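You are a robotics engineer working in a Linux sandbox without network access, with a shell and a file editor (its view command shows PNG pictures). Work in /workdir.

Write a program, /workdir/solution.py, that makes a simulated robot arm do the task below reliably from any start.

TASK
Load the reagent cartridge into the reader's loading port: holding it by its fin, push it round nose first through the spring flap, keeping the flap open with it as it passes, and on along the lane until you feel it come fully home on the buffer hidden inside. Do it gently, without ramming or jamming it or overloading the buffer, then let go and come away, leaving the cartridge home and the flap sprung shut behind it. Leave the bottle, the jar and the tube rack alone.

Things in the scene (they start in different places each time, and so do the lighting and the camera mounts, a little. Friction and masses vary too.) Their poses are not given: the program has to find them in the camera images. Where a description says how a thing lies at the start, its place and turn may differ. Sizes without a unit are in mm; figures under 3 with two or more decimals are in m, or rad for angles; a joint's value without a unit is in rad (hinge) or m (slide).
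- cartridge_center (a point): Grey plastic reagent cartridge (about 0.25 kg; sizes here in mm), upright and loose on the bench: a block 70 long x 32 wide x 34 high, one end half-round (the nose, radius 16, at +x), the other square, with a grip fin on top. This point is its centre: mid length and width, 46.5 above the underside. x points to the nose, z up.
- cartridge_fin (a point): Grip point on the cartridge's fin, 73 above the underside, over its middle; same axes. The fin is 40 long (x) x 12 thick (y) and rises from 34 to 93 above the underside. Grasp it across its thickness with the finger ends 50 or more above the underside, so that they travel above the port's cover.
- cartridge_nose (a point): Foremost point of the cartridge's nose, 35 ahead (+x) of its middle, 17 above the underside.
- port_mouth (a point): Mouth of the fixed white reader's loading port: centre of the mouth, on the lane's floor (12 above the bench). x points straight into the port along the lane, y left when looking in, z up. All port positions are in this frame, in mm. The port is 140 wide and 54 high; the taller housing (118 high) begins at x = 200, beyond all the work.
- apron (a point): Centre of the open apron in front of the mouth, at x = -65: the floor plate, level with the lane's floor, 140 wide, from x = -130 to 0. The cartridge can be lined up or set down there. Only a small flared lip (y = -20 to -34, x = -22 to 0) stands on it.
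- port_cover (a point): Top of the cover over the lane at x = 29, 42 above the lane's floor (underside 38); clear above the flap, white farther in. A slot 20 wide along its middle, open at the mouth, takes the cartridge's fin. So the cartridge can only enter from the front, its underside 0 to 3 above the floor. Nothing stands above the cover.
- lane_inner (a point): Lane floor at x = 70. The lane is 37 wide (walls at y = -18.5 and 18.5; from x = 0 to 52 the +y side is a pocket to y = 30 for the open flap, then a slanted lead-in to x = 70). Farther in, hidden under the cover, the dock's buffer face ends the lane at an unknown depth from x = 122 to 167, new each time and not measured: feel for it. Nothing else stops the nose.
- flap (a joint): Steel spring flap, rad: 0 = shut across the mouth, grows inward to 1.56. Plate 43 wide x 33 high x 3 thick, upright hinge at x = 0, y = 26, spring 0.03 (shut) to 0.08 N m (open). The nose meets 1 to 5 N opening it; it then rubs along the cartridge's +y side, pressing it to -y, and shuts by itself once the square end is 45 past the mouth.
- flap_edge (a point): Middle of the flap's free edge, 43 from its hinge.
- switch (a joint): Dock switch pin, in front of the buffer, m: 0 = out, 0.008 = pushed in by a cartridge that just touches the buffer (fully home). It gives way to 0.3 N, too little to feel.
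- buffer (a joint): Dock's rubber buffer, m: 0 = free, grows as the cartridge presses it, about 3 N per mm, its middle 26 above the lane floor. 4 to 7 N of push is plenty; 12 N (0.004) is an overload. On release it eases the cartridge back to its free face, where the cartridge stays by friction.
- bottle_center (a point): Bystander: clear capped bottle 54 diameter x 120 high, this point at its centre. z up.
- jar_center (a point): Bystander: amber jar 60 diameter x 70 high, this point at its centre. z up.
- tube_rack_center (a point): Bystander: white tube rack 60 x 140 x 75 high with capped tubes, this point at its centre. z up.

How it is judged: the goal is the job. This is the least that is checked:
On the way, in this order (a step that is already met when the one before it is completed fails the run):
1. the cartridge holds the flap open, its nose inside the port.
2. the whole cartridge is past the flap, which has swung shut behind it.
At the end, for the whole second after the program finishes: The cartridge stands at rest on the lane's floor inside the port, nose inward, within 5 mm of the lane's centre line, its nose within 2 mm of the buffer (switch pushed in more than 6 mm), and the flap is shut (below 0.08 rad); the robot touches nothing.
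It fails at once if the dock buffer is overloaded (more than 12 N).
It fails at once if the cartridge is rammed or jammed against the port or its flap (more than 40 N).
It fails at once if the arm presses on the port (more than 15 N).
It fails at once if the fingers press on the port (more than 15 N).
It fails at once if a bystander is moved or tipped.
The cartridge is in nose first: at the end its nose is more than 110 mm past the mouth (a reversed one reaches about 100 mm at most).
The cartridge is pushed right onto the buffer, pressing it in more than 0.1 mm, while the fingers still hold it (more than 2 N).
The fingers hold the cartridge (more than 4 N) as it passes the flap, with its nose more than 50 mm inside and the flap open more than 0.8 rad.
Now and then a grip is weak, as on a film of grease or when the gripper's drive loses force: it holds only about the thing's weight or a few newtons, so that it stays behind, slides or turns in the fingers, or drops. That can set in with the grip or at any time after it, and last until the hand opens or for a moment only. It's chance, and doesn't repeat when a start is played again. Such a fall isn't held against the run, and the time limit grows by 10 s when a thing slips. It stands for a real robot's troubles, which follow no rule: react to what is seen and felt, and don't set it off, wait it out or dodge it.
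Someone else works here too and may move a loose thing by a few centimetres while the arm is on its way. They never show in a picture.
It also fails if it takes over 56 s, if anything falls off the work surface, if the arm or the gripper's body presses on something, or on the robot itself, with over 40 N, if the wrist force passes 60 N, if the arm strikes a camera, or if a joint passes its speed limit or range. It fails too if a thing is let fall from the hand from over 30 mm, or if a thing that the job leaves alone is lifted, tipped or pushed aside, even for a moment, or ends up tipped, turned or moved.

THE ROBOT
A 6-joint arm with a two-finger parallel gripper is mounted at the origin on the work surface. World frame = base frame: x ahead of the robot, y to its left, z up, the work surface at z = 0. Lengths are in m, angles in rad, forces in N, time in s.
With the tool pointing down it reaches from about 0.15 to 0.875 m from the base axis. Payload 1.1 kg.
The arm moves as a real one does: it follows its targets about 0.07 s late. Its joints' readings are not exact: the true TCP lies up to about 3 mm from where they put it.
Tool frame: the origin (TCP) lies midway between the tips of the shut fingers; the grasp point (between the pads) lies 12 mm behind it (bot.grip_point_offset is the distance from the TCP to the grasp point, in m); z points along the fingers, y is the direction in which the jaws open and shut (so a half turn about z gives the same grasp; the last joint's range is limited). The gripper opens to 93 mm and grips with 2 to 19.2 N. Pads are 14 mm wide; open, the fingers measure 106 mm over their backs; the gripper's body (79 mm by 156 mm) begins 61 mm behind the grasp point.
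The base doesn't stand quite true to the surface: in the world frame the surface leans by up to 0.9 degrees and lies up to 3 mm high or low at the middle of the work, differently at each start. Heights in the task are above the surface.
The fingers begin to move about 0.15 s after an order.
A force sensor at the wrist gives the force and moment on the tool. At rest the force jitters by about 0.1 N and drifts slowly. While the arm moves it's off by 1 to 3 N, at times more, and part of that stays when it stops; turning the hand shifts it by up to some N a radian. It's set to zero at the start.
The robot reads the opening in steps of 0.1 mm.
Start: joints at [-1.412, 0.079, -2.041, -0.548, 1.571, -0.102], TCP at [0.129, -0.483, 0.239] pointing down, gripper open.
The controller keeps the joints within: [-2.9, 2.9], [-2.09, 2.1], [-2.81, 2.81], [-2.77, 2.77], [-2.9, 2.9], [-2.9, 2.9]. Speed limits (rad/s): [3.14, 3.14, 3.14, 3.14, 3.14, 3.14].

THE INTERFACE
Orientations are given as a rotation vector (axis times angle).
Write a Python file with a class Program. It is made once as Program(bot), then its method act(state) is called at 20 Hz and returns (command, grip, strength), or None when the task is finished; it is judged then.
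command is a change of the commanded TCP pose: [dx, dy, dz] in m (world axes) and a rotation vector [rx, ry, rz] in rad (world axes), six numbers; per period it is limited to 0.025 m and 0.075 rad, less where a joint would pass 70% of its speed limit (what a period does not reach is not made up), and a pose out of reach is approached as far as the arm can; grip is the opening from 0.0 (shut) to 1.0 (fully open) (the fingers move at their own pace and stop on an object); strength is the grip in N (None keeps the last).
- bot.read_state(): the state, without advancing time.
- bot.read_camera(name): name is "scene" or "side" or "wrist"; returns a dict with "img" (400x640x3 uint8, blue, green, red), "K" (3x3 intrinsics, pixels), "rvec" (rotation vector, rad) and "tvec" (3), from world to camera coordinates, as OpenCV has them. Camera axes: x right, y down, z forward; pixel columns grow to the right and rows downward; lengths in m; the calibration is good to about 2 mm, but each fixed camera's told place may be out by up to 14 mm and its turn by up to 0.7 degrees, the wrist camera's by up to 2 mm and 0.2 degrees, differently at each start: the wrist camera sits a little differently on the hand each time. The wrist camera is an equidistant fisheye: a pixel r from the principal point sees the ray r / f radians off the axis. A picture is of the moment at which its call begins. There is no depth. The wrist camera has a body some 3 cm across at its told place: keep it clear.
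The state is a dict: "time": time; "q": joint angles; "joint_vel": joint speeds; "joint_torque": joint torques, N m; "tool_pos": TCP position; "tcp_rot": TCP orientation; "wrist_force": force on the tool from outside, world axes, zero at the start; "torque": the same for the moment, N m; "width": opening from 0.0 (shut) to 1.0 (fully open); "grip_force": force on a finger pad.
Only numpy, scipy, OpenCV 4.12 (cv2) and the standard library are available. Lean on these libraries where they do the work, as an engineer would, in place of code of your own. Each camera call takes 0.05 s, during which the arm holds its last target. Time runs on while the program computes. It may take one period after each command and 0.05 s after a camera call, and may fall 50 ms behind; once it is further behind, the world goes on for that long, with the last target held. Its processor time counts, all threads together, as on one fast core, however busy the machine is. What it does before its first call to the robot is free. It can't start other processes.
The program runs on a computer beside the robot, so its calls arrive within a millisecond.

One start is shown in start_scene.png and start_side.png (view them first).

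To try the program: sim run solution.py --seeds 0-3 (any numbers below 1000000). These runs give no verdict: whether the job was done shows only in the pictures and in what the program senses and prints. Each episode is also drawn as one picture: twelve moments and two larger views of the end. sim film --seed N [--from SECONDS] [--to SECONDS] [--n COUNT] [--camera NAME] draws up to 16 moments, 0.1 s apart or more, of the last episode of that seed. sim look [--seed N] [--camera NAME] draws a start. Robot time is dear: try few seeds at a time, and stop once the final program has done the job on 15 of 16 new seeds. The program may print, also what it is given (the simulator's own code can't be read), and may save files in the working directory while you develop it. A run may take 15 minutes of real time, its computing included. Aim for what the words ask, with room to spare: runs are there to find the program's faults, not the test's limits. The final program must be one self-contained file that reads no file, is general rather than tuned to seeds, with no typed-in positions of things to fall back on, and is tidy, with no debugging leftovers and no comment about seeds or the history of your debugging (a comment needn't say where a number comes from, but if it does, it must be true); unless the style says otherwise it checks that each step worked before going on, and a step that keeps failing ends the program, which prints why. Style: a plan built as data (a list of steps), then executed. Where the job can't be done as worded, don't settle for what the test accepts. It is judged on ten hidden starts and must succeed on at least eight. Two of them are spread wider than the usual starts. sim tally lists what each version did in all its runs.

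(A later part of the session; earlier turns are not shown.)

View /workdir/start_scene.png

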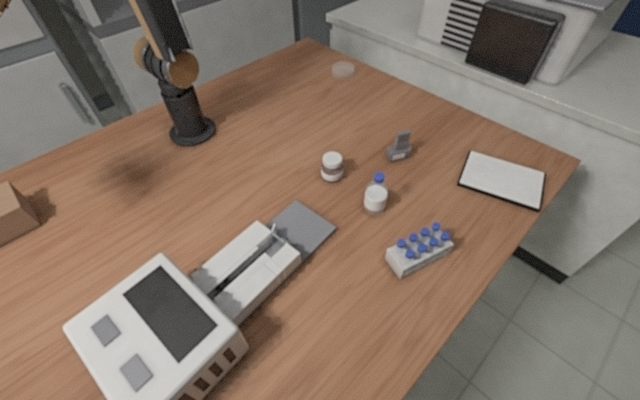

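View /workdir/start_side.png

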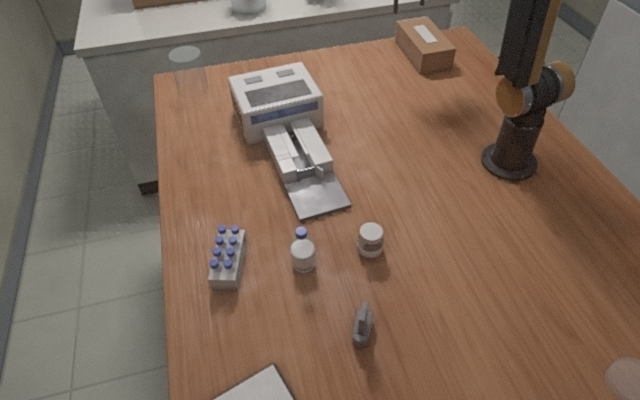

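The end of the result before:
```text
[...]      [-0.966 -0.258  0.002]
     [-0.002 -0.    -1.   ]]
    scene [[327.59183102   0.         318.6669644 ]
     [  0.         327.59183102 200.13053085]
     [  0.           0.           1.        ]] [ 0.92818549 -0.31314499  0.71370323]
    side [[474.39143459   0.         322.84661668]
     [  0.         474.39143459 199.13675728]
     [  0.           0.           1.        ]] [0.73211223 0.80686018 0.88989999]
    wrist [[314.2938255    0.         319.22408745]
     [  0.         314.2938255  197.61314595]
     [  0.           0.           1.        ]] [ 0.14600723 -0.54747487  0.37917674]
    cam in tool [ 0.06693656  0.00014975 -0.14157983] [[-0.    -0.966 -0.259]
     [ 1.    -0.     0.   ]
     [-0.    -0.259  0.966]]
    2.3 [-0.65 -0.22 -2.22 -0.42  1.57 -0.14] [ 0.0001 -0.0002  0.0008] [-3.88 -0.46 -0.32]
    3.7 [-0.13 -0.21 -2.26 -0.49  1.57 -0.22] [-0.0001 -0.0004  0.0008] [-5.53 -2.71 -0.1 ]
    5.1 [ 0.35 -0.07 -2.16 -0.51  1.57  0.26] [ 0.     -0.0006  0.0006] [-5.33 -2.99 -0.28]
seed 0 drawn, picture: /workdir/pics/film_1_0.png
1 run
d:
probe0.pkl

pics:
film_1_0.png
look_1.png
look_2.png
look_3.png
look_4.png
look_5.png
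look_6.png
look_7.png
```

```bash
cd /workdir; python3 -c "
import cv2,numpy as np,pickle
L=pickle.load(open('d/probe0.pkl','rb'))
im=[c['img'] for c in L]
cv2.imwrite('m.png',np.vstack([np.hstack([im[3],im[4]]),np.hstack([im[5],im[1]]),np.hstack([im[6],im[7]])]))"
```

View /workdir/m.png

View /workdir/pics/film_1_0.png

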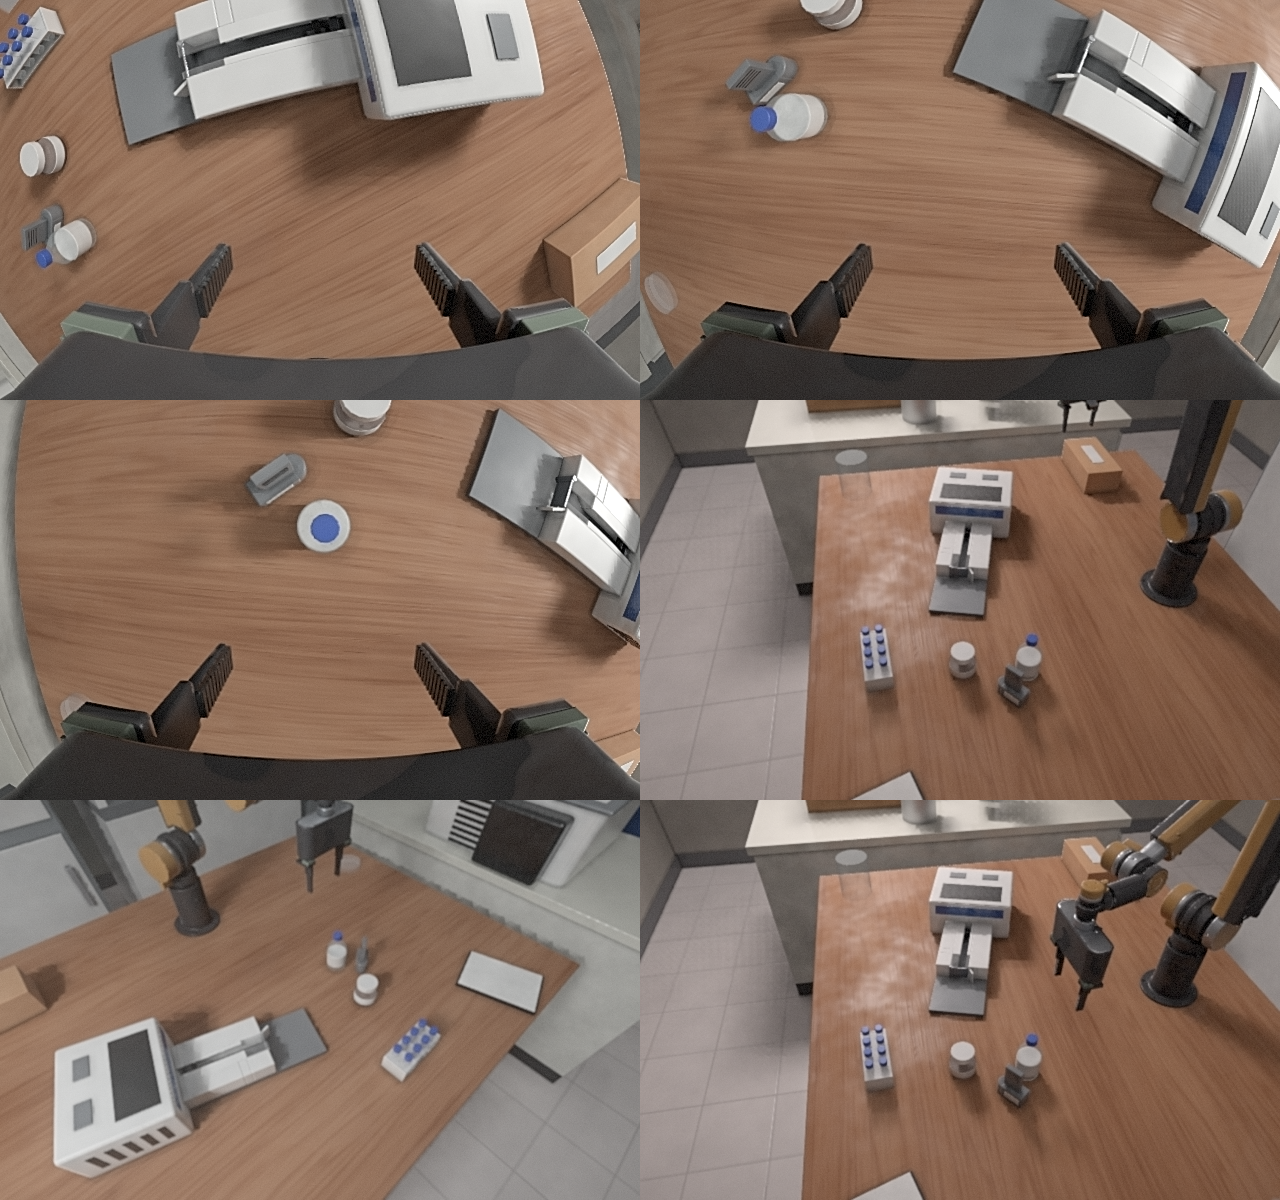

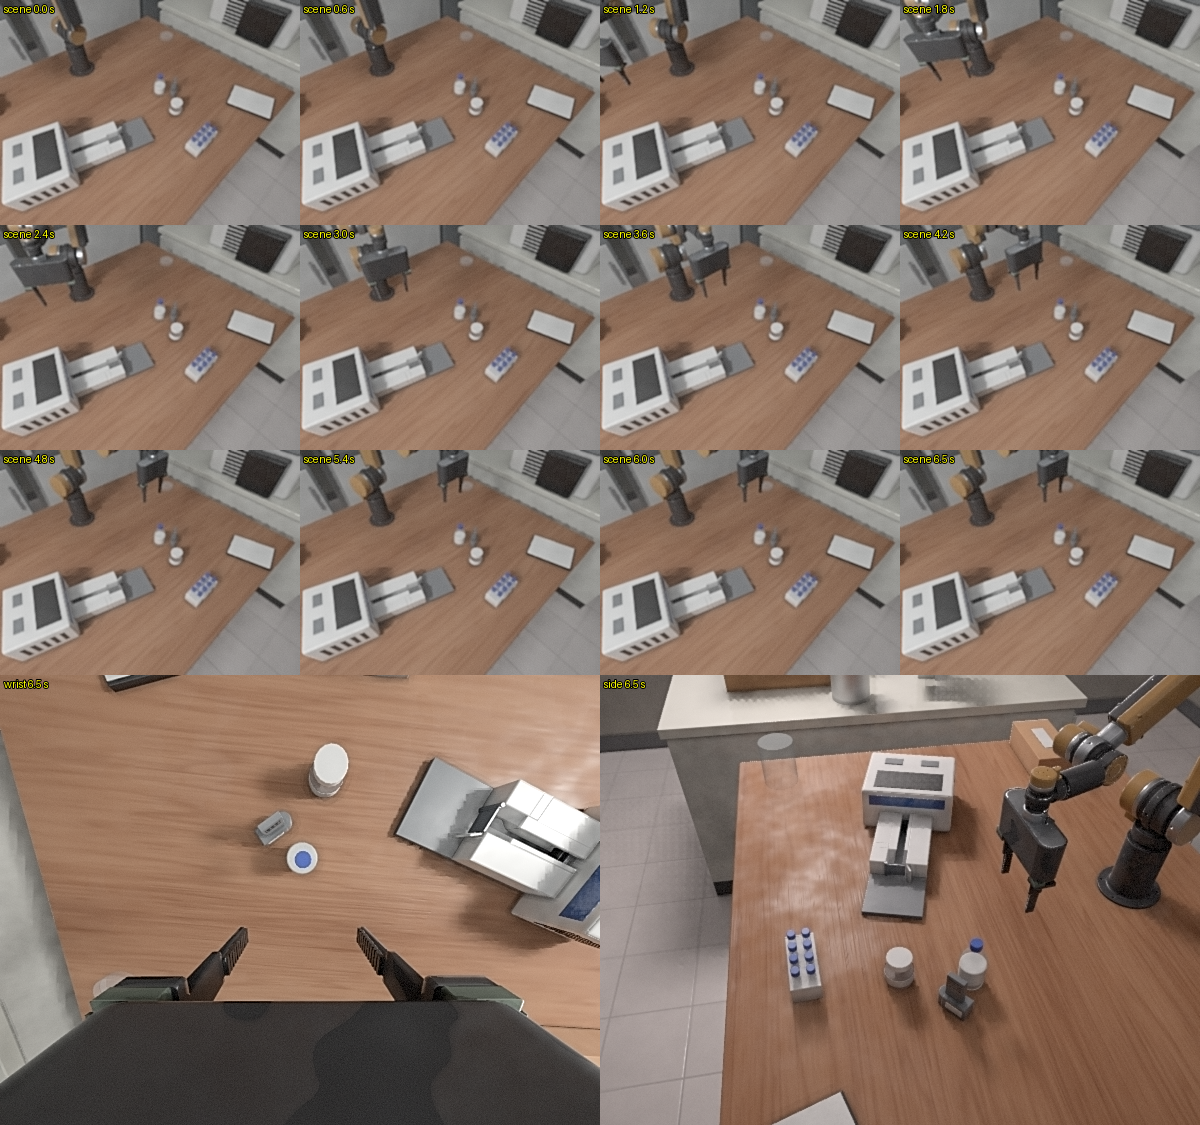

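```bash
cd /workdir; cat > util.py <<'E'
import numpy as np, cv2, pickle
from scipy.spatial.transform import Rotation as Rot
def proj(c,P):
    R=Rot.from_rotvec(np.ravel(c['rvec'])).as_matrix(); X=P@R.T+np.ravel(c['tvec']); K=np.array(c['K'])
    if c['name']=='wrist':
        r=np.hypot(X[...,0],X[...,1])+1e-12; k=np.arctan2(r,X[...,2])/r
    else: k=1/X[...,2]
    return np.stack([K[0,0]*X[...,0]*k+K[0,2],K[1,1]*X[...,1]*k+K[1,2]],-1)
def rect(c,x0,x1,y0,y1,z,s,T=np.eye(4)):
    X,Y=np.meshgrid(np.arange(x0,x1,s),np.arange(y1,y0,-s)); P=np.stack([X,Y,0*X+z],-1)@T[:3,:3].T+T[:3,3]
    uv=proj(c,P).astype(np.float32); return cv2.remap(c['img'],uv[...,0],uv[...,1],cv2.INTER_CUBIC)
E
python3 -c "
from util import *
L=pickle.load(open('d/probe0.pkl','rb'))
a=rect(L[5],.3,.7,-.3,.4,.012,.001);b=rect(L[4],.3,.7,-.3,.4,.012,.001);c=rect(L[5],.3,.7,-.3,.4,.093,.001)
cv2.imwrite('m.png',np.hstack([a,b,c]))
for c in L[2:6]:
  st=c['state'];R=Rot.from_rotvec(c['rvec']);Rt=Rot.from_rotvec(st['tcp_rot']);print(Rt.inv().apply(-R.inv().apply(c['tvec'])-st['tool_pos']),(Rt.inv()*R.inv()).as_euler('xyz',degrees=True))
"
```

View /workdir/m.png

```text
[ 0.06697138  0.00015492 -0.14144357] [-1.50037908e+01  3.07607839e-03  9.00112239e+01]
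[ 0.06691543  0.00014347 -0.14146376] [-1.50003441e+01  3.67887999e-03  9.00093327e+01]
[ 6.69579821e-02  7.96721022e-05 -1.41414908e-01] [-1.50086503e+01  1.40594689e-03  9.00034349e+01]
[ 0.06696811  0.00015374 -0.14145699] [-1.50023673e+01  3.17539764e-03  9.00108793e+01]
```

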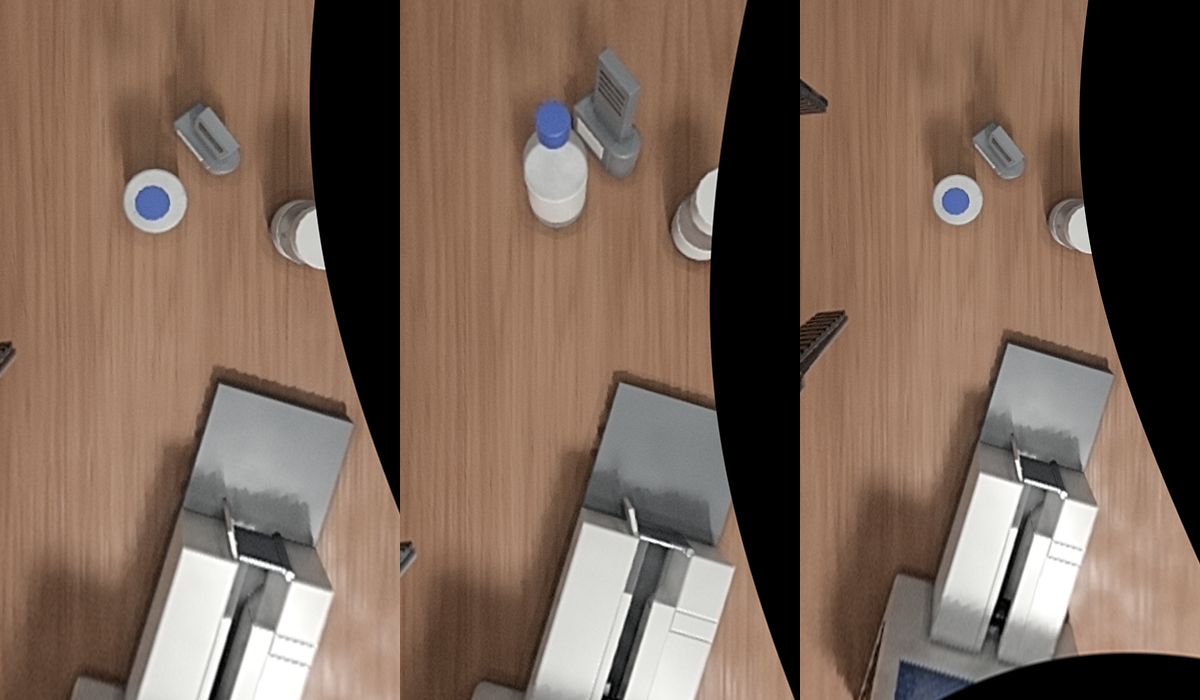

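```bash
cd /workdir; cat > probe2.py <<'E'
import numpy as np, cv2, pickle, time, os
from scipy.spatial.transform import Rotation as Rot
def down(yaw): return Rot.from_euler('z',yaw)*Rot.from_euler('x',np.pi)
class Program:
    def __init__(s,bot):
        s.bot=bot; s.g=s.run(); s.log=[]; s.grip=0.45; s.tr=[]; s.tag=''
    def snap(s,n='wrist'):
        c=s.bot.read_camera(n); c['name']=n; c['state']=s.bot.read_state(); s.log.append(c); return c
    def wait(s,n):
        for i in range(n): yield np.zeros(6),s.grip,19.2
    def move(s,p,R,v=0.3):
        p=np.array(p,float); p0=s.p.copy(); R0=s.R; rv=(R*R0.inv()).as_rotvec()
        T=max(np.linalg.norm(p-p0)/v,np.linalg.norm(rv)/1.4,0.3)*1.5; n=int(T/0.05)+1
        for i in range(1,n+1):
            u=i/n; u=u*u*(3-2*u)
            pp=p0+u*(p-p0); RR=Rot.from_rotvec(rv*u)*R0
            c=np.r_[pp-s.p,(RR*s.R.inv()).as_rotvec()]; s.p=pp; s.R=RR
            yield c,s.grip,19.2
        yield from s.wait(6)
        st=s.bot.read_state(); print(round(st['time'],2),np.round(st['q'],2),np.round(st['tool_pos']-s.p,4),np.round(st['wrist_force'],2),st['width'],st['grip_force'])
    def run(s):
        st=s.bot.read_state(); s.p=np.array(st['tool_pos']); s.R=Rot.from_rotvec(st['tcp_rot'])
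        M=np.array([.548,-.1265,.012]); py=np.radians(-106.7); ex=np.array([np.cos(py),np.sin(py),0]); Z=np.array([0,0,1.])
        C=np.array([.498,.255,0]); cy=np.radians(-55)
        yield from s.move(M+0.04*ex+.2*Z,down(py)); s.snap()
        yield from s.move(M-0.06*ex+.13*Z,down(py)); s.snap()
        yield from s.move(C+.2*Z,down(cy)); s.snap()
        yield from s.move(C+.11*Z,down(cy)); s.snap()
        yield from s.move(C+.061*Z,down(cy),.1); s.snap()
        s.grip=0; s.tag='close'; yield from s.wait(16); s.snap(); s.tag='lift'
        yield from s.move(C+.085*Z,down(cy),.1); s.snap()
        yield from s.move(C+.2*Z,down(cy)); s.tag='carry'
        yield from s.move(M-0.075*ex+.2*Z,down(py)); s.snap()
        yield from s.move(M-0.075*ex+.069*Z,down(py)); s.snap(); s.tag='touch'
        f0=s.bot.read_state()['wrist_force'][2]
        for i in range(60):
            s.p=s.p-.0003*Z; yield np.r_[-.0003*Z,0,0,0],0,19.2
            if s.bot.read_state()['wrist_force'][2]-f0>7: break
        yield from s.wait(6); s.snap(); s.tag='up'
        for i in range(15):
            s.p=s.p+.0003*Z; yield np.r_[.0003*Z,0,0,0],0,19.2
        s.tag='fwd'
        for i in range(30):
            s.p=s.p+.0005*ex; yield np.r_[.0005*ex,0,0,0],0,19.2
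        s.tag='fwdcam'
        for i in range(15):
            s.p=s.p+.001*ex; yield np.r_[.001*ex,0,0,0],0,19.2
            s.snap()
        yield from s.wait(6); s.snap()
        pickle.dump((s.log,s.tr),open('d/probe2.pkl','wb'))
    def act(s,st):
        s.tr.append((s.tag,st,getattr(s,'p',np.zeros(3)).copy())); return next(s.g,None)
E
sim run probe2.py --seeds 0; python3 -c "
from util import *
L,T=pickle.load(open('d/probe2.pkl','rb'))
im=[c['img'] for c in L]
cv2.imwrite('m.png',np.vstack([np.hstack([im[a],im[b]]) for a,b in ((0,1),(2,3),(4,6),(8,-1))]))
np.set_printoptions(precision=2,suppress=True,linewidth=200)
for tag,st,p in T:
  if tag in('close','lift','touch','up','fwd','fwdcam'): print(tag,round(st['time'],2),(p*1e3)[2].round(1),(st['tool_pos']-p)*1e3,st['wrist_force'],st['torque']*10,round(st['width']*93,1),round(st['grip_force'],1))
"
```

View /workdir/m.png

```text
seed 0: ran (21.45 s)
  peaks (forces smoothed over 0.04 s; joint_speed as a share of its limit): {'wrist_N': 8.28, 'joint_speed': 0.31}
  printed:
    2.9 [-0.39  0.26 -1.9  -0.59  1.57  1.47] [ 0.     -0.0005  0.0011] [ 2.49 -1.24 -0.17] 0.4494201030927835 0.0
    3.9 [-0.21  0.4  -1.95 -0.77  1.57  1.65] [ 0.0001 -0.0003 -0.    ] [ 2.32 -1.42 -0.5 ] 0.4494201030927835 0.0
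    5.95 [ 0.38  0.27 -1.92 -0.63  1.57  1.34] [-0.0002 -0.0004  0.0008] [-1.37 -0.05 -0.15] 0.4494201030927835 0.0
    6.8 [ 0.38  0.44 -2.   -0.87  1.57  1.34] [ 0.0003 -0.0004  0.0007] [-1.87  0.21  0.07] 0.4494201030927835 0.0
    7.9 [ 0.38  0.55 -2.02 -1.    1.57  1.34] [-0.0001 -0.0007  0.0003] [-1.6   0.36 -0.2 ] 0.4494201030927835 0.0
    9.55 [ 0.38  0.49 -2.01 -0.94  1.57  1.34] [ 0.0002 -0.0007  0.0015] [-1.52  0.2  -2.55] 0.12757731958762888 19.13771688938141
    10.5 [ 0.38  0.27 -1.92 -0.63  1.57  1.34] [ 0.0002 -0.0006  0.0012] [-1.58  0.23 -2.37] 0.12757731958762888 19.13808524608612
    12.4 [-0.19  0.28 -1.87 -0.58  1.57  1.68] [-0.0001 -0.001   0.0008] [ 2.03 -0.79 -2.52] 0.12757731958762888 19.13786619901657
    13.45 [-0.19  0.53 -1.97 -0.93  1.57  1.68] [ 0.0004 -0.0008  0.0007] [ 1.83 -0.82 -2.2 ] 0.12757731958762888 19.139046370983124
seed 0 drawn, picture: /workdir/pics/film_2_0.png
1 run
close 8.0 61.0 [-0.07 -0.71  0.28] [-1.46  0.36 -0.09] [0.16 0.5  0.03] 41.8 0.0
close 8.05 61.0 [-0.07 -0.71  0.28] [-1.38  0.45 -0.31] [ 0.13  0.49 -0.04] 41.8 0.0
close 8.1 61.0 [-0.07 -0.71  0.28] [-1.26  0.52  0.02] [0.14 0.49 0.11] 41.8 0.0
close 8.15 61.0 [-0.07 -0.71  0.28] [-1.45  0.44 -0.02] [0.15 0.46 0.03] 35.5 0.0
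close 8.2 61.0 [ 0.2  -0.6   0.56] [-0.49  0.73  1.28] [ 1.03 -1.2   0.06] 23.5 0.4
close 8.25 61.0 [ 0.26 -0.57  0.73] [-6.02 -2.53  2.01] [-9.23 18.38 -0.65] 12.1 19.3
close 8.3 61.0 [-0.35 -0.98  0.25] [-1.6   0.47  0.09] [-0.03  1.21 -0.12] 11.9 19.1
close 8.35 61.0 [-0.4  -1.    0.24] [-2.67 -0.24  0.4 ] [-0.28  1.04  0.03] 11.9 19.1
close 8.4 61.0 [-0.38 -0.99  0.24] [-2.21  0.06 -0.01] [-0.21  1.11 -0.04] 11.9 19.1
close 8.45 61.0 [-0.38 -1.    0.25] [-2.18  0.29  0.26] [-0.29  1.13 -0.06] 11.9 19.1
close 8.5 61.0 [-0.38 -0.99  0.25] [-1.97  0.24 -0.02] [-0.24  1.2  -0.1 ] 11.9 19.1
close 8.55 61.0 [-0.38 -0.99  0.25] [-2.36  0.11 -0.11] [-0.28  1.12 -0.02] 11.9 19.1
close 8.6 61.0 [-0.38 -0.99  0.25] [-2.2   0.11  0.13] [-0.23  1.09 -0.04] 11.9 19.1
close 8.65 61.0 [-0.38 -0.99  0.25] [-2.1  -0.06 -0.11] [-0.32  1.06 -0.06] 11.9 19.1
close 8.7 61.0 [-0.38 -0.99  0.25] [-2.04  0.16 -0.06] [-0.26  1.14  0.02] 11.9 19.1
close 8.75 61.0 [-0.38 -1.    0.25] [-2.3   0.07 -0.16] [-0.3   1.09  0.  ] 11.9 19.1
lift 8.85 61.8 [-0.39 -1.02 -0.53] [-1.65 -0.06 -1.76] [-0.47  0.14  0.05] 11.9 19.1
lift 8.9 64.0 [-0.58 -1.08 -2.43] [-1.71 -0.17 -3.11] [0.17 0.42 0.03] 11.9 19.1
lift 8.95 67.2 [-0.95 -1.23 -4.41] [-2.68 -0.35 -3.34] [0.16 0.6  0.09] 11.9 19.1
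lift 9.0 71.0 [-1.22 -1.33 -5.62] [-1.8  -0.47 -2.52] [0.15 0.49 0.05] 11.9 19.1
lift 9.05 75.0 [-1.38 -1.37 -5.99] [-2.48 -0.66 -2.84] [0.19 0.89 0.06] 11.9 19.1
lift 9.1 78.8 [-1.09 -1.24 -5.37] [-2.28 -0.05 -2.73] [0.12 0.54 0.02] 11.9 19.1
lift 9.15 82.0 [-0.58 -1.02 -4.02] [-1.18  0.08 -2.13] [0.26 0.49 0.13] 11.9 19.1
lift 9.2 84.2 [-0.13 -0.83 -2.23] [-1.46 -0.53 -2.51] [0.26 0.52 0.08] 11.9 19.1
lift 9.25 85.0 [ 0.19 -0.69 -0.11] [-1.65  0.1  -1.81] [0.17 0.55 0.03] 11.9 19.1
lift 9.3 85.0 [ 0.38 -0.61  1.44] [-1.58 -0.07 -2.13] [0.27 0.52 0.03] 11.9 19.1
lift 9.35 85.0 [ 0.32 -0.63  1.63] [-1.22  0.13 -2.5 ] [0.31 0.42 0.01] 11.9 19.1
lift 9.4 85.0 [ 0.19 -0.68  1.53] [-1.36  0.11 -2.6 ] [0.3  0.51 0.08] 11.9 19.1
lift 9.45 85.0 [ 0.18 -0.69  1.52] [-1.57  0.17 -2.77] [0.28 0.61 0.11] 11.9 19.1
lift 9.5 85.0 [ 0.18 -0.69  1.52] [-1.8   0.12 -2.81] [0.25 0.66 0.07] 11.9 19.1
lift 9.55 85.0 [ 0.19 -0.68  1.53] [-1.52  0.2  -2.55] [0.3  0.56 0.  ] 11.9 19.1
lift 9.65 87.3 [ 0.13 -0.7  -0.77] [-1.32 -0.23 -2.22] [0.28 0.33 0.04] 11.9 19.1
lift 9.7 93.5 [-0.56 -0.97 -6.87] [-1.35  0.13 -3.93] [0.25 0.33 0.04] 11.9 19.1
lift 9.75 103.0 [ -1.55  -1.36 -13.19] [-2.   -0.56 -4.57] [0.06 0.83 0.03] 11.9 19.1
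lift 9.8 114.8 [ -1.81  -1.47 -17.49] [-1.87  0.28 -3.89] [0.17 0.65 0.09] 11.9 19.1
lift 9.85 128.3 [ -1.52  -1.35 -19.79] [-1.92  0.05 -2.9 ] [0.21 0.6  0.07] 11.9 19.1
lift 9.9 142.5 [ -1.06  -1.16 -20.57] [-2.85  0.93 -3.89] [0.24 0.54 0.09] 11.9 19.1
lift 9.95 156.7 [ -0.62  -0.98 -20.17] [-2.24  0.84 -3.45] [0.21 0.5  0.07] 11.9 19.1
lift 10.0 170.2 [ -0.26  -0.84 -18.71] [-1.65  1.64 -3.19] [0.25 0.64 0.06] 11.9 19.1
lift 10.05 182.0 [  0.05  -0.71 -16.22] [-1.81  1.5  -2.62] [0.3  0.55 0.1 ] 11.9 19.1
lift 10.1 191.5 [  0.32  -0.6  -12.71] [-0.83  0.07 -1.79] [0.32 0.53 0.05] 11.9 19.1
lift 10.15 197.7 [ 0.57 -0.5  -8.18] [-1.63  1.41 -2.35] [0.23 0.54 0.05] 11.9 19.1
lift 10.2 200.0 [ 0.81 -0.4  -2.63] [-2.1   0.78 -1.57] [0.24 0.73 0.06] 11.9 19.1
lift 10.25 200.0 [ 0.96 -0.34  1.43] [-2.41  0.4  -0.84] [0.32 0.43 0.02] 11.9 19.1
lift 10.3 200.0 [ 0.64 -0.47  1.88] [-1.36 -0.15 -1.85] [0.3  0.32 0.11] 11.9 19.1
lift 10.35 200.0 [ 0.29 -0.61  1.59] [-1.59 -0.05 -2.5 ] [0.29 0.67 0.02] 11.9 19.1
lift 10.4 200.0 [ 0.28 -0.62  1.52] [-1.76  0.23 -2.49] [0.3  0.53 0.12] 11.9 19.1
lift 10.45 200.0 [ 0.25 -0.63  1.32] [-1.76  0.31 -2.84] [0.25 0.7  0.06] 11.9 19.1
lift 10.5 200.0 [ 0.25 -0.63  1.16] [-1.58  0.23 -2.37] [0.24 0.64 0.07] 11.9 19.1
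touch 13.55 80.7 [ 0.51 -0.81  1.27] [ 1.96 -0.95 -2.51] [-0.16 -0.68  0.02] 11.9 19.1
touch 13.6 80.4 [ 0.54 -0.82  1.59] [ 1.92 -1.1  -2.54] [-0.2  -0.83  0.06] 11.9 19.1
touch 13.65 80.1 [ 0.51 -0.81  1.86] [ 1.98 -0.84 -2.66] [-0.22 -0.68  0.02] 11.9 19.1
touch 13.7 79.8 [ 0.52 -0.81  2.16] [ 2.17 -1.06 -2.64] [-0.16 -0.62  0.02] 11.9 19.1
touch 13.75 79.5 [ 0.58 -0.75  2.5 ] [ 1.82 -1.   -2.42] [-0.16 -0.63  0.03] 11.9 19.1
touch 13.8 79.2 [ 0.65 -0.69  2.66] [ 1.9  -1.33 -2.28] [-0.15 -0.76 -0.01] 11.9 19.1
touch 13.85 78.9 [ 0.59 -0.65  2.53] [ 2.01 -1.   -2.4 ] [-0.14 -0.77  0.07] 11.9 19.1
touch 13.9 78.6 [ 0.48 -0.62  2.26] [ 1.82 -1.13 -2.31] [-0.14 -0.7  -0.01] 11.9 19.1
touch 13.95 78.3 [ 0.36 -0.6   1.99] [ 1.52 -0.92 -2.37] [-0.06 -0.7  -0.  ] 11.9 19.1
touch 14.0 78.0 [ 0.28 -0.59  1.76] [ 2.07 -0.69 -2.2 ] [-0.12 -0.66  0.03] 11.9 19.1
touch 14.05 77.7 [ 0.23 -0.58  1.59] [ 1.83 -0.66 -2.55] [-0.12 -0.69  0.03] 11.9 19.1
touch 14.1 77.4 [ 0.2  -0.57  1.47] [ 1.9  -0.73 -2.03] [-0.14 -0.76 -0.02] 11.9 19.1
touch 14.15 77.1 [ 0.18 -0.57  1.39] [ 2.01 -0.47 -2.49] [-0.1  -0.71  0.01] 11.9 19.1
touch 14.2 76.8 [ 0.16 -0.56  1.32] [ 2.27 -0.83 -2.51] [-0.2  -0.79  0.  ] 11.9 19.1
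touch 14.25 76.5 [ 0.15 -0.56  1.28] [ 2.12 -1.   -2.36] [-0.13 -0.73  0.05] 11.9 19.1
touch 14.3 76.2 [ 0.14 -0.56  1.25] [ 2.26 -0.77 -2.43] [-0.16 -0.71  0.  ] 11.9 19.1
touch 14.35 75.9 [ 0.14 -0.56  1.22] [ 2.2  -1.08 -2.42] [-0.16 -0.77  0.  ] 11.9 19.1
touch 14.4 75.6 [ 0.13 -0.56  1.21] [ 2.42 -1.27 -2.69] [-0.24 -0.79  0.03] 11.9 19.1
touch 14.45 75.3 [ 0.13 -0.56  1.2 ] [ 2.05 -1.1  -2.55] [-0.16 -0.74  0.08] 11.9 19.1
touch 14.5 75.0 [ 0.12 -0.55  1.19] [ 2.26 -0.81 -2.39] [-0.24 -0.79  0.01] 11.9 19.1
touch 14.55 74.7 [ 0.12 -0.56  1.18] [ 2.14 -1.05 -2.45] [-0.14 -0.77  0.01] 11.9 19.1
touch 14.6 74.4 [ 0.12 -0.56  1.18] [ 2.22 -0.8  -2.38] [-0.2  -0.71  0.02] 11.9 19.1
touch 14.65 74.1 [ 0.12 -0.56  1.18] [ 2.1  -1.24 -2.57] [-0.23 -0.74  0.06] 11.9 19.1
touch 14.7 73.8 [ 0.12 -0.56  1.17] [ 2.33 -1.18 -2.51] [-0.12 -0.71  0.06] 11.9 19.1
touch 14.75 73.5 [ 0.12 -0.56  1.17] [ 2.07 -1.24 -2.53] [-0.22 -0.83  0.02] 11.9 19.1
touch 14.8 73.2 [ 0.12 -0.56  1.17] [ 2.16 -1.17 -2.56] [-0.21 -0.78  0.09] 11.9 19.1
touch 14.85 72.9 [ 0.12 -0.55  1.17] [ 2.13 -1.23 -2.59] [-0.22 -0.78  0.01] 11.9 19.1
touch 14.9 72.6 [ 0.12 -0.55  1.17] [ 2.01 -1.28 -2.62] [-0.22 -0.73  0.04] 11.9 19.1
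touch 14.95 72.3 [ 0.12 -0.56  1.17] [ 2.12 -1.14 -2.77] [-0.15 -0.81  0.08] 11.9 19.1
touch 15.0 72.0 [ 0.12 -0.56  1.17] [ 2.08 -1.18 -2.72] [-0.17 -0.77  0.03] 11.9 19.1
touch 15.05 71.7 [ 0.11 -0.56  1.17] [ 2.21 -1.26 -2.27] [-0.14 -0.74  0.07] 11.9 19.1
touch 15.1 71.4 [ 0.12 -0.56  1.17] [ 2.33 -0.74 -2.31] [-0.15 -0.77 -0.01] 11.9 19.1
touch 15.15 71.1 [ 0.11 -0.56  1.17] [ 1.7  -0.93 -2.59] [-0.3  -0.74 -0.02] 11.9 19.1
touch 15.2 70.8 [ 0.11 -0.55  1.17] [ 2.01 -1.33 -2.48] [-0.19 -0.74  0.04] 11.9 19.1
touch 15.25 70.5 [ 0.11 -0.55  1.17] [ 2.24 -0.92 -2.31] [-0.19 -0.82  0.03] 11.9 19.1
touch 15.3 70.2 [ 0.11 -0.56  1.17] [ 2.24 -1.17 -2.6 ] [-0.29 -0.77  0.06] 11.9 19.1
touch 15.35 69.9 [ 0.11 -0.56  1.17] [ 2.25 -1.39 -2.46] [-0.22 -0.79  0.02] 11.9 19.1
touch 15.4 69.6 [ 0.11 -0.55  1.17] [ 2.17 -1.17 -2.44] [-0.22 -0.79  0.01] 11.9 19.1
touch 15.45 69.3 [ 0.24 -0.57  1.31] [ 2.11 -0.52 -0.66] [ 0.16  0.06 -0.13] 11.9 19.1
touch 15.5 69.0 [ 0.38 -0.59  1.55] [ 1.69 -0.75  0.23] [ 0.27  0.94 -0.21] 11.9 19.1
touch 15.55 68.7 [ 0.52 -0.6   1.79] [ 1.22 -0.59  1.16] [ 0.61  1.56 -0.33] 11.9 19.1
touch 15.6 68.4 [ 0.67 -0.62  2.04] [ 1.12 -0.31  2.91] [ 1.    2.21 -0.4 ] 11.9 19.2
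touch 15.65 68.1 [ 0.82 -0.63  2.27] [1.16 0.23 4.13] [ 1.49  2.85 -0.49] 11.9 19.2
touch 15.7 67.8 [ 0.97 -0.64  2.51] [0.59 1.08 5.97] [ 2.11  3.53 -0.58] 11.9 19.2
touch 15.75 67.8 [ 1.12 -0.65  2.45] [0.71 1.22 6.88] [ 2.36  4.09 -0.64] 11.9 19.2
touch 15.8 67.8 [ 1.16 -0.66  2.45] [0.33 1.39 6.92] [ 2.23  4.24 -0.58] 11.9 19.2
touch 15.85 67.8 [ 1.16 -0.66  2.45] [0.35 1.5  7.12] [ 2.25  4.24 -0.76] 11.9 19.2
touch 15.9 67.8 [ 1.16 -0.66  2.45] [0.48 1.28 6.88] [ 2.31  4.27 -0.75] 11.9 19.2
touch 15.95 67.8 [ 1.16 -0.67  2.45] [0.46 1.49 7.  ] [ 2.24  4.26 -0.65] 11.9 19.2
touch 16.0 67.8 [ 1.16 -0.67  2.45] [0.57 1.34 6.98] [ 2.29  4.25 -0.69] 11.9 19.2
up 16.1 68.1 [ 1.16 -0.67  2.15] [0.69 1.43 7.18] [ 2.27  4.22 -0.6 ] 11.9 19.2
up 16.15 68.4 [ 1.16 -0.67  1.85] [0.33 1.26 6.91] [ 2.26  4.24 -0.69] 11.9 19.2
up 16.2 68.7 [ 1.16 -0.67  1.55] [0.41 1.28 6.86] [ 2.24  4.34 -0.73] 11.9 19.2
up 16.25 69.0 [ 1.13 -0.65  1.24] [0.71 1.45 7.58] [ 2.32  3.71 -0.64] 11.9 19.2
up 16.3 69.3 [ 1.08 -0.66  0.95] [1.2  0.98 7.18] [ 1.73  2.78 -0.6 ] 11.9 19.2
up 16.35 69.6 [ 0.95 -0.7   0.69] [1.81 0.2  5.8 ] [-0.1   0.9  -0.32] 11.9 19.1
up 16.4 69.9 [ 0.84 -0.78  0.44] [ 2.16 -0.58  4.37] [-1.01 -0.73 -0.02] 11.9 19.1
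up 16.45 70.2 [ 0.71 -0.83  0.19] [ 3.14 -1.02  2.95] [-1.91 -2.88  0.3 ] 11.9 19.1
up 16.5 70.5 [ 0.5  -0.83 -0.08] [ 3.83 -1.24  1.6 ] [-2.51 -3.76  0.55] 11.9 19.2
up 16.55 70.8 [ 0.21 -0.78 -0.35] [ 3.2  -1.16  0.84] [-2.37 -3.11  0.43] 11.9 19.1
up 16.6 71.1 [-0.08 -0.72 -0.6 ] [ 2.94 -1.54 -0.09] [-1.95 -2.29  0.31] 11.9 19.1
up 16.65 71.4 [-0.34 -0.65 -0.82] [ 2.56 -1.17 -1.35] [-1.09 -1.57  0.16] 11.9 19.1
up 16.7 71.7 [-0.55 -0.5  -1.02] [ 2.12 -0.89 -2.57] [-0.34 -0.77  0.04] 11.9 19.1
up 16.75 72.0 [-0.66 -0.42 -1.1 ] [ 1.98 -0.73 -2.69] [-0.18 -0.75  0.01] 11.9 19.1
up 16.8 72.3 [-0.64 -0.42 -0.99] [ 2.46 -0.88 -2.53] [-0.22 -0.8   0.06] 11.9 19.1
fwd 16.85 72.3 [-0.41  0.04 -0.49] [ 2.29 -0.91 -2.43] [-0.16 -0.75  0.1 ] 11.9 19.1
fwd 16.9 72.3 [-0.15  0.44 -0.05] [ 2.78 -0.72 -2.45] [-0.03 -0.92  0.07] 11.9 19.1
fwd 16.95 72.3 [0.04 0.57 0.22] [ 2.44 -1.28 -2.61] [-0.21 -0.87  0.01] 11.9 19.1
fwd 17.0 72.3 [0.08 0.53 0.35] [ 2.3  -1.23 -2.5 ] [-0.29 -0.85 -0.01] 11.9 19.1
fwd 17.05 72.3 [0.03 0.45 0.37] [ 2.48 -1.35 -2.38] [-0.15 -0.9   0.05] 11.9 19.1
fwd 17.1 72.3 [-0.01  0.36  0.39] [ 2.6  -0.78 -2.2 ] [-0.23 -0.8   0.05] 11.9 19.1
fwd 17.15 72.3 [-0.03  0.27  0.42] [ 1.94 -1.01 -2.32] [-0.15 -0.78  0.  ] 11.9 19.1
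fwd 17.2 72.3 [0.02 0.19 0.49] [ 2.44 -1.32 -2.59] [-0.14 -0.77  0.05] 11.9 19.1
fwd 17.25 72.3 [0.09 0.12 0.57] [ 1.83 -0.96 -2.46] [-0.25 -0.82  0.04] 11.9 19.1
fwd 17.3 72.3 [0.13 0.07 0.63] [ 1.92 -1.14 -2.64] [-0.22 -0.76  0.03] 11.9 19.1
fwd 17.35 72.3 [0.16 0.03 0.67] [ 2.29 -1.14 -2.9 ] [-0.2  -0.82 -0.01] 11.9 19.1
fwd 17.4 72.3 [0.19 0.01 0.69] [ 1.92 -1.19 -2.56] [-0.26 -0.79  0.05] 11.9 19.1
fwd 17.45 72.3 [ 0.2  -0.01  0.72] [ 2.09 -1.18 -2.69] [-0.25 -0.73  0.  ] 11.9 19.1
fwd 17.5 72.3 [ 0.22 -0.02  0.73] [ 2.04 -1.22 -2.69] [-0.32 -0.79  0.05] 11.9 19.1
fwd 17.55 72.3 [ 0.23 -0.03  0.75] [ 2.32 -0.95 -3.13] [-0.28 -0.68 -0.02] 11.9 19.1
fwd 17.6 72.3 [ 0.24 -0.04  0.75] [ 2.1  -1.18 -3.24] [-0.19 -0.73 -0.05] 11.9 19.1
fwd 17.65 72.3 [ 0.25 -0.04  0.76] [ 2.14 -1.04 -3.16] [-0.27 -0.69  0.04] 11.9 19.1
fwd 17.7 72.3 [ 0.26 -0.04  0.77] [ 1.9  -1.04 -2.79] [-0.18 -0.76  0.02] 11.9 19.1
fwd 17.75 72.3 [ 0.26 -0.04  0.77] [ 2.01 -0.96 -2.85] [-0.11 -0.69  0.  ] 11.9 19.1
fwd 17.8 72.3 [ 0.27 -0.04  0.78] [ 2.19 -0.69 -2.45] [-0.17 -0.67  0.02] 11.9 19.1
fwd 17.85 72.3 [ 0.27 -0.04  0.78] [ 2.19 -0.59 -3.05] [-0.1  -0.72  0.04] 11.9 19.1
fwd 17.9 72.3 [ 0.27 -0.05  0.78] [ 2.2  -0.57 -2.68] [-0.11 -0.83  0.03] 11.9 19.1
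fwd 17.95 72.3 [ 0.27 -0.05  0.78] [ 2.16 -0.46 -2.44] [-0.17 -0.76  0.02] 11.9 19.1
fwd 18.0 72.3 [ 0.27 -0.05  0.79] [ 2.18 -0.6  -2.47] [-0.06 -0.72  0.  ] 11.9 19.1
fwd 18.05 72.3 [ 0.28 -0.05  0.79] [ 2.34 -0.97 -2.38] [-0.15 -0.82  0.04] 11.9 19.1
fwd 18.1 72.3 [ 0.28 -0.04  0.79] [ 2.27 -1.09 -2.56] [-0.13 -0.82  0.04] 11.9 19.1
fwd 18.15 72.3 [ 0.28 -0.05  0.79] [ 2.3  -0.98 -2.59] [-0.1  -0.8   0.03] 11.9 19.1
fwd 18.2 72.3 [ 0.28 -0.05  0.79] [ 2.14 -1.17 -2.92] [-0.13 -0.76  0.04] 11.9 19.1
fwd 18.25 72.3 [ 0.28 -0.05  0.79] [ 1.85 -1.27 -2.61] [-0.14 -0.73 -0.02] 11.9 19.1
fwd 18.3 72.3 [ 0.28 -0.05  0.79] [ 2.8  -1.17 -2.49] [-0.22 -0.81  0.01] 11.9 19.1
fwdcam 18.35 72.3 [0.42 0.41 0.79] [ 2.48 -1.02 -2.52] [-0.09 -0.78  0.03] 11.9 19.1
fwdcam 18.45 72.3 [0.36 0.21 0.79] [ 2.04 -1.04 -2.48] [-0.05 -0.85  0.02] 11.9 19.1
fwdcam 18.55 72.3 [0.36 0.21 0.79] [ 2.28 -0.78 -2.24] [ 0.   -0.96  0.05] 11.9 19.1
fwdcam 18.65 72.3 [0.36 0.23 0.79] [ 2.26 -0.61 -2.96] [-0.05 -0.85  0.01] 11.9 19.1
fwdcam 18.75 72.3 [0.36 0.23 0.79] [ 2.25 -0.94 -2.52] [-0.02 -0.77  0.03] 11.9 19.1
fwdcam 18.85 72.3 [0.37 0.23 0.79] [ 2.23 -0.72 -2.62] [-0.02 -0.82  0.1 ] 11.9 19.1
fwdcam 18.95 72.3 [0.37 0.23 0.79] [ 2.5  -0.73 -2.79] [-0.01 -0.86  0.01] 11.9 19.1
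fwdcam 19.05 72.3 [0.37 0.23 0.79] [ 2.56 -1.15 -2.53] [-0.09 -0.92  0.05] 11.9 19.1
fwdcam 19.15 72.3 [0.36 0.23 0.79] [ 2.51 -1.03 -2.51] [-0.01 -0.86  0.04] 11.9 19.1
fwdcam 19.25 72.3 [0.37 0.23 0.79] [ 2.03 -0.67 -2.48] [ 0.09 -0.85  0.03] 11.9 19.1
fwdcam 19.35 72.3 [0.37 0.23 0.79] [ 2.22 -0.92 -2.98] [-0.03 -0.81  0.03] 11.9 19.1
fwdcam 19.45 72.3 [0.36 0.23 0.79] [ 2.   -0.65 -2.49] [ 0.04 -0.88  0.02] 11.9 19.1
fwdcam 19.55 72.3 [0.37 0.23 0.79] [ 2.3  -0.87 -2.91] [ 0.07 -0.88  0.07] 11.9 19.1
fwdcam 19.65 72.3 [0.37 0.23 0.79] [ 2.4  -0.52 -2.41] [ 0.06 -0.89  0.02] 11.9 19.1
fwdcam 19.75 72.3 [0.37 0.23 0.79] [ 2.12 -0.89 -2.48] [ 0.1  -0.88 -0.01] 11.9 19.1
fwdcam 19.85 72.3 [ 0.1  -0.67  0.79] [ 2.07 -1.17 -2.69] [-0.27 -0.7   0.08] 11.9 19.1
fwdcam 19.9 72.3 [ 0.08 -0.75  0.79] [ 2.   -0.9  -2.59] [-0.17 -0.83  0.02] 11.9 19.1
fwdcam 19.95 72.3 [ 0.08 -0.75  0.8 ] [ 2.13 -1.04 -2.41] [-0.21 -0.8   0.06] 11.9 19.1
fwdcam 20.0 72.3 [ 0.08 -0.75  0.8 ] [ 2.32 -0.89 -2.48] [-0.19 -0.77  0.02] 11.9 19.1
fwdcam 20.05 72.3 [ 0.08 -0.75  0.8 ] [ 2.12 -0.97 -2.68] [-0.2  -0.77  0.03] 11.9 19.1
fwdcam 20.1 72.3 [ 0.08 -0.75  0.8 ] [ 2.12 -0.98 -2.39] [-0.16 -0.82  0.11] 11.9 19.1
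```

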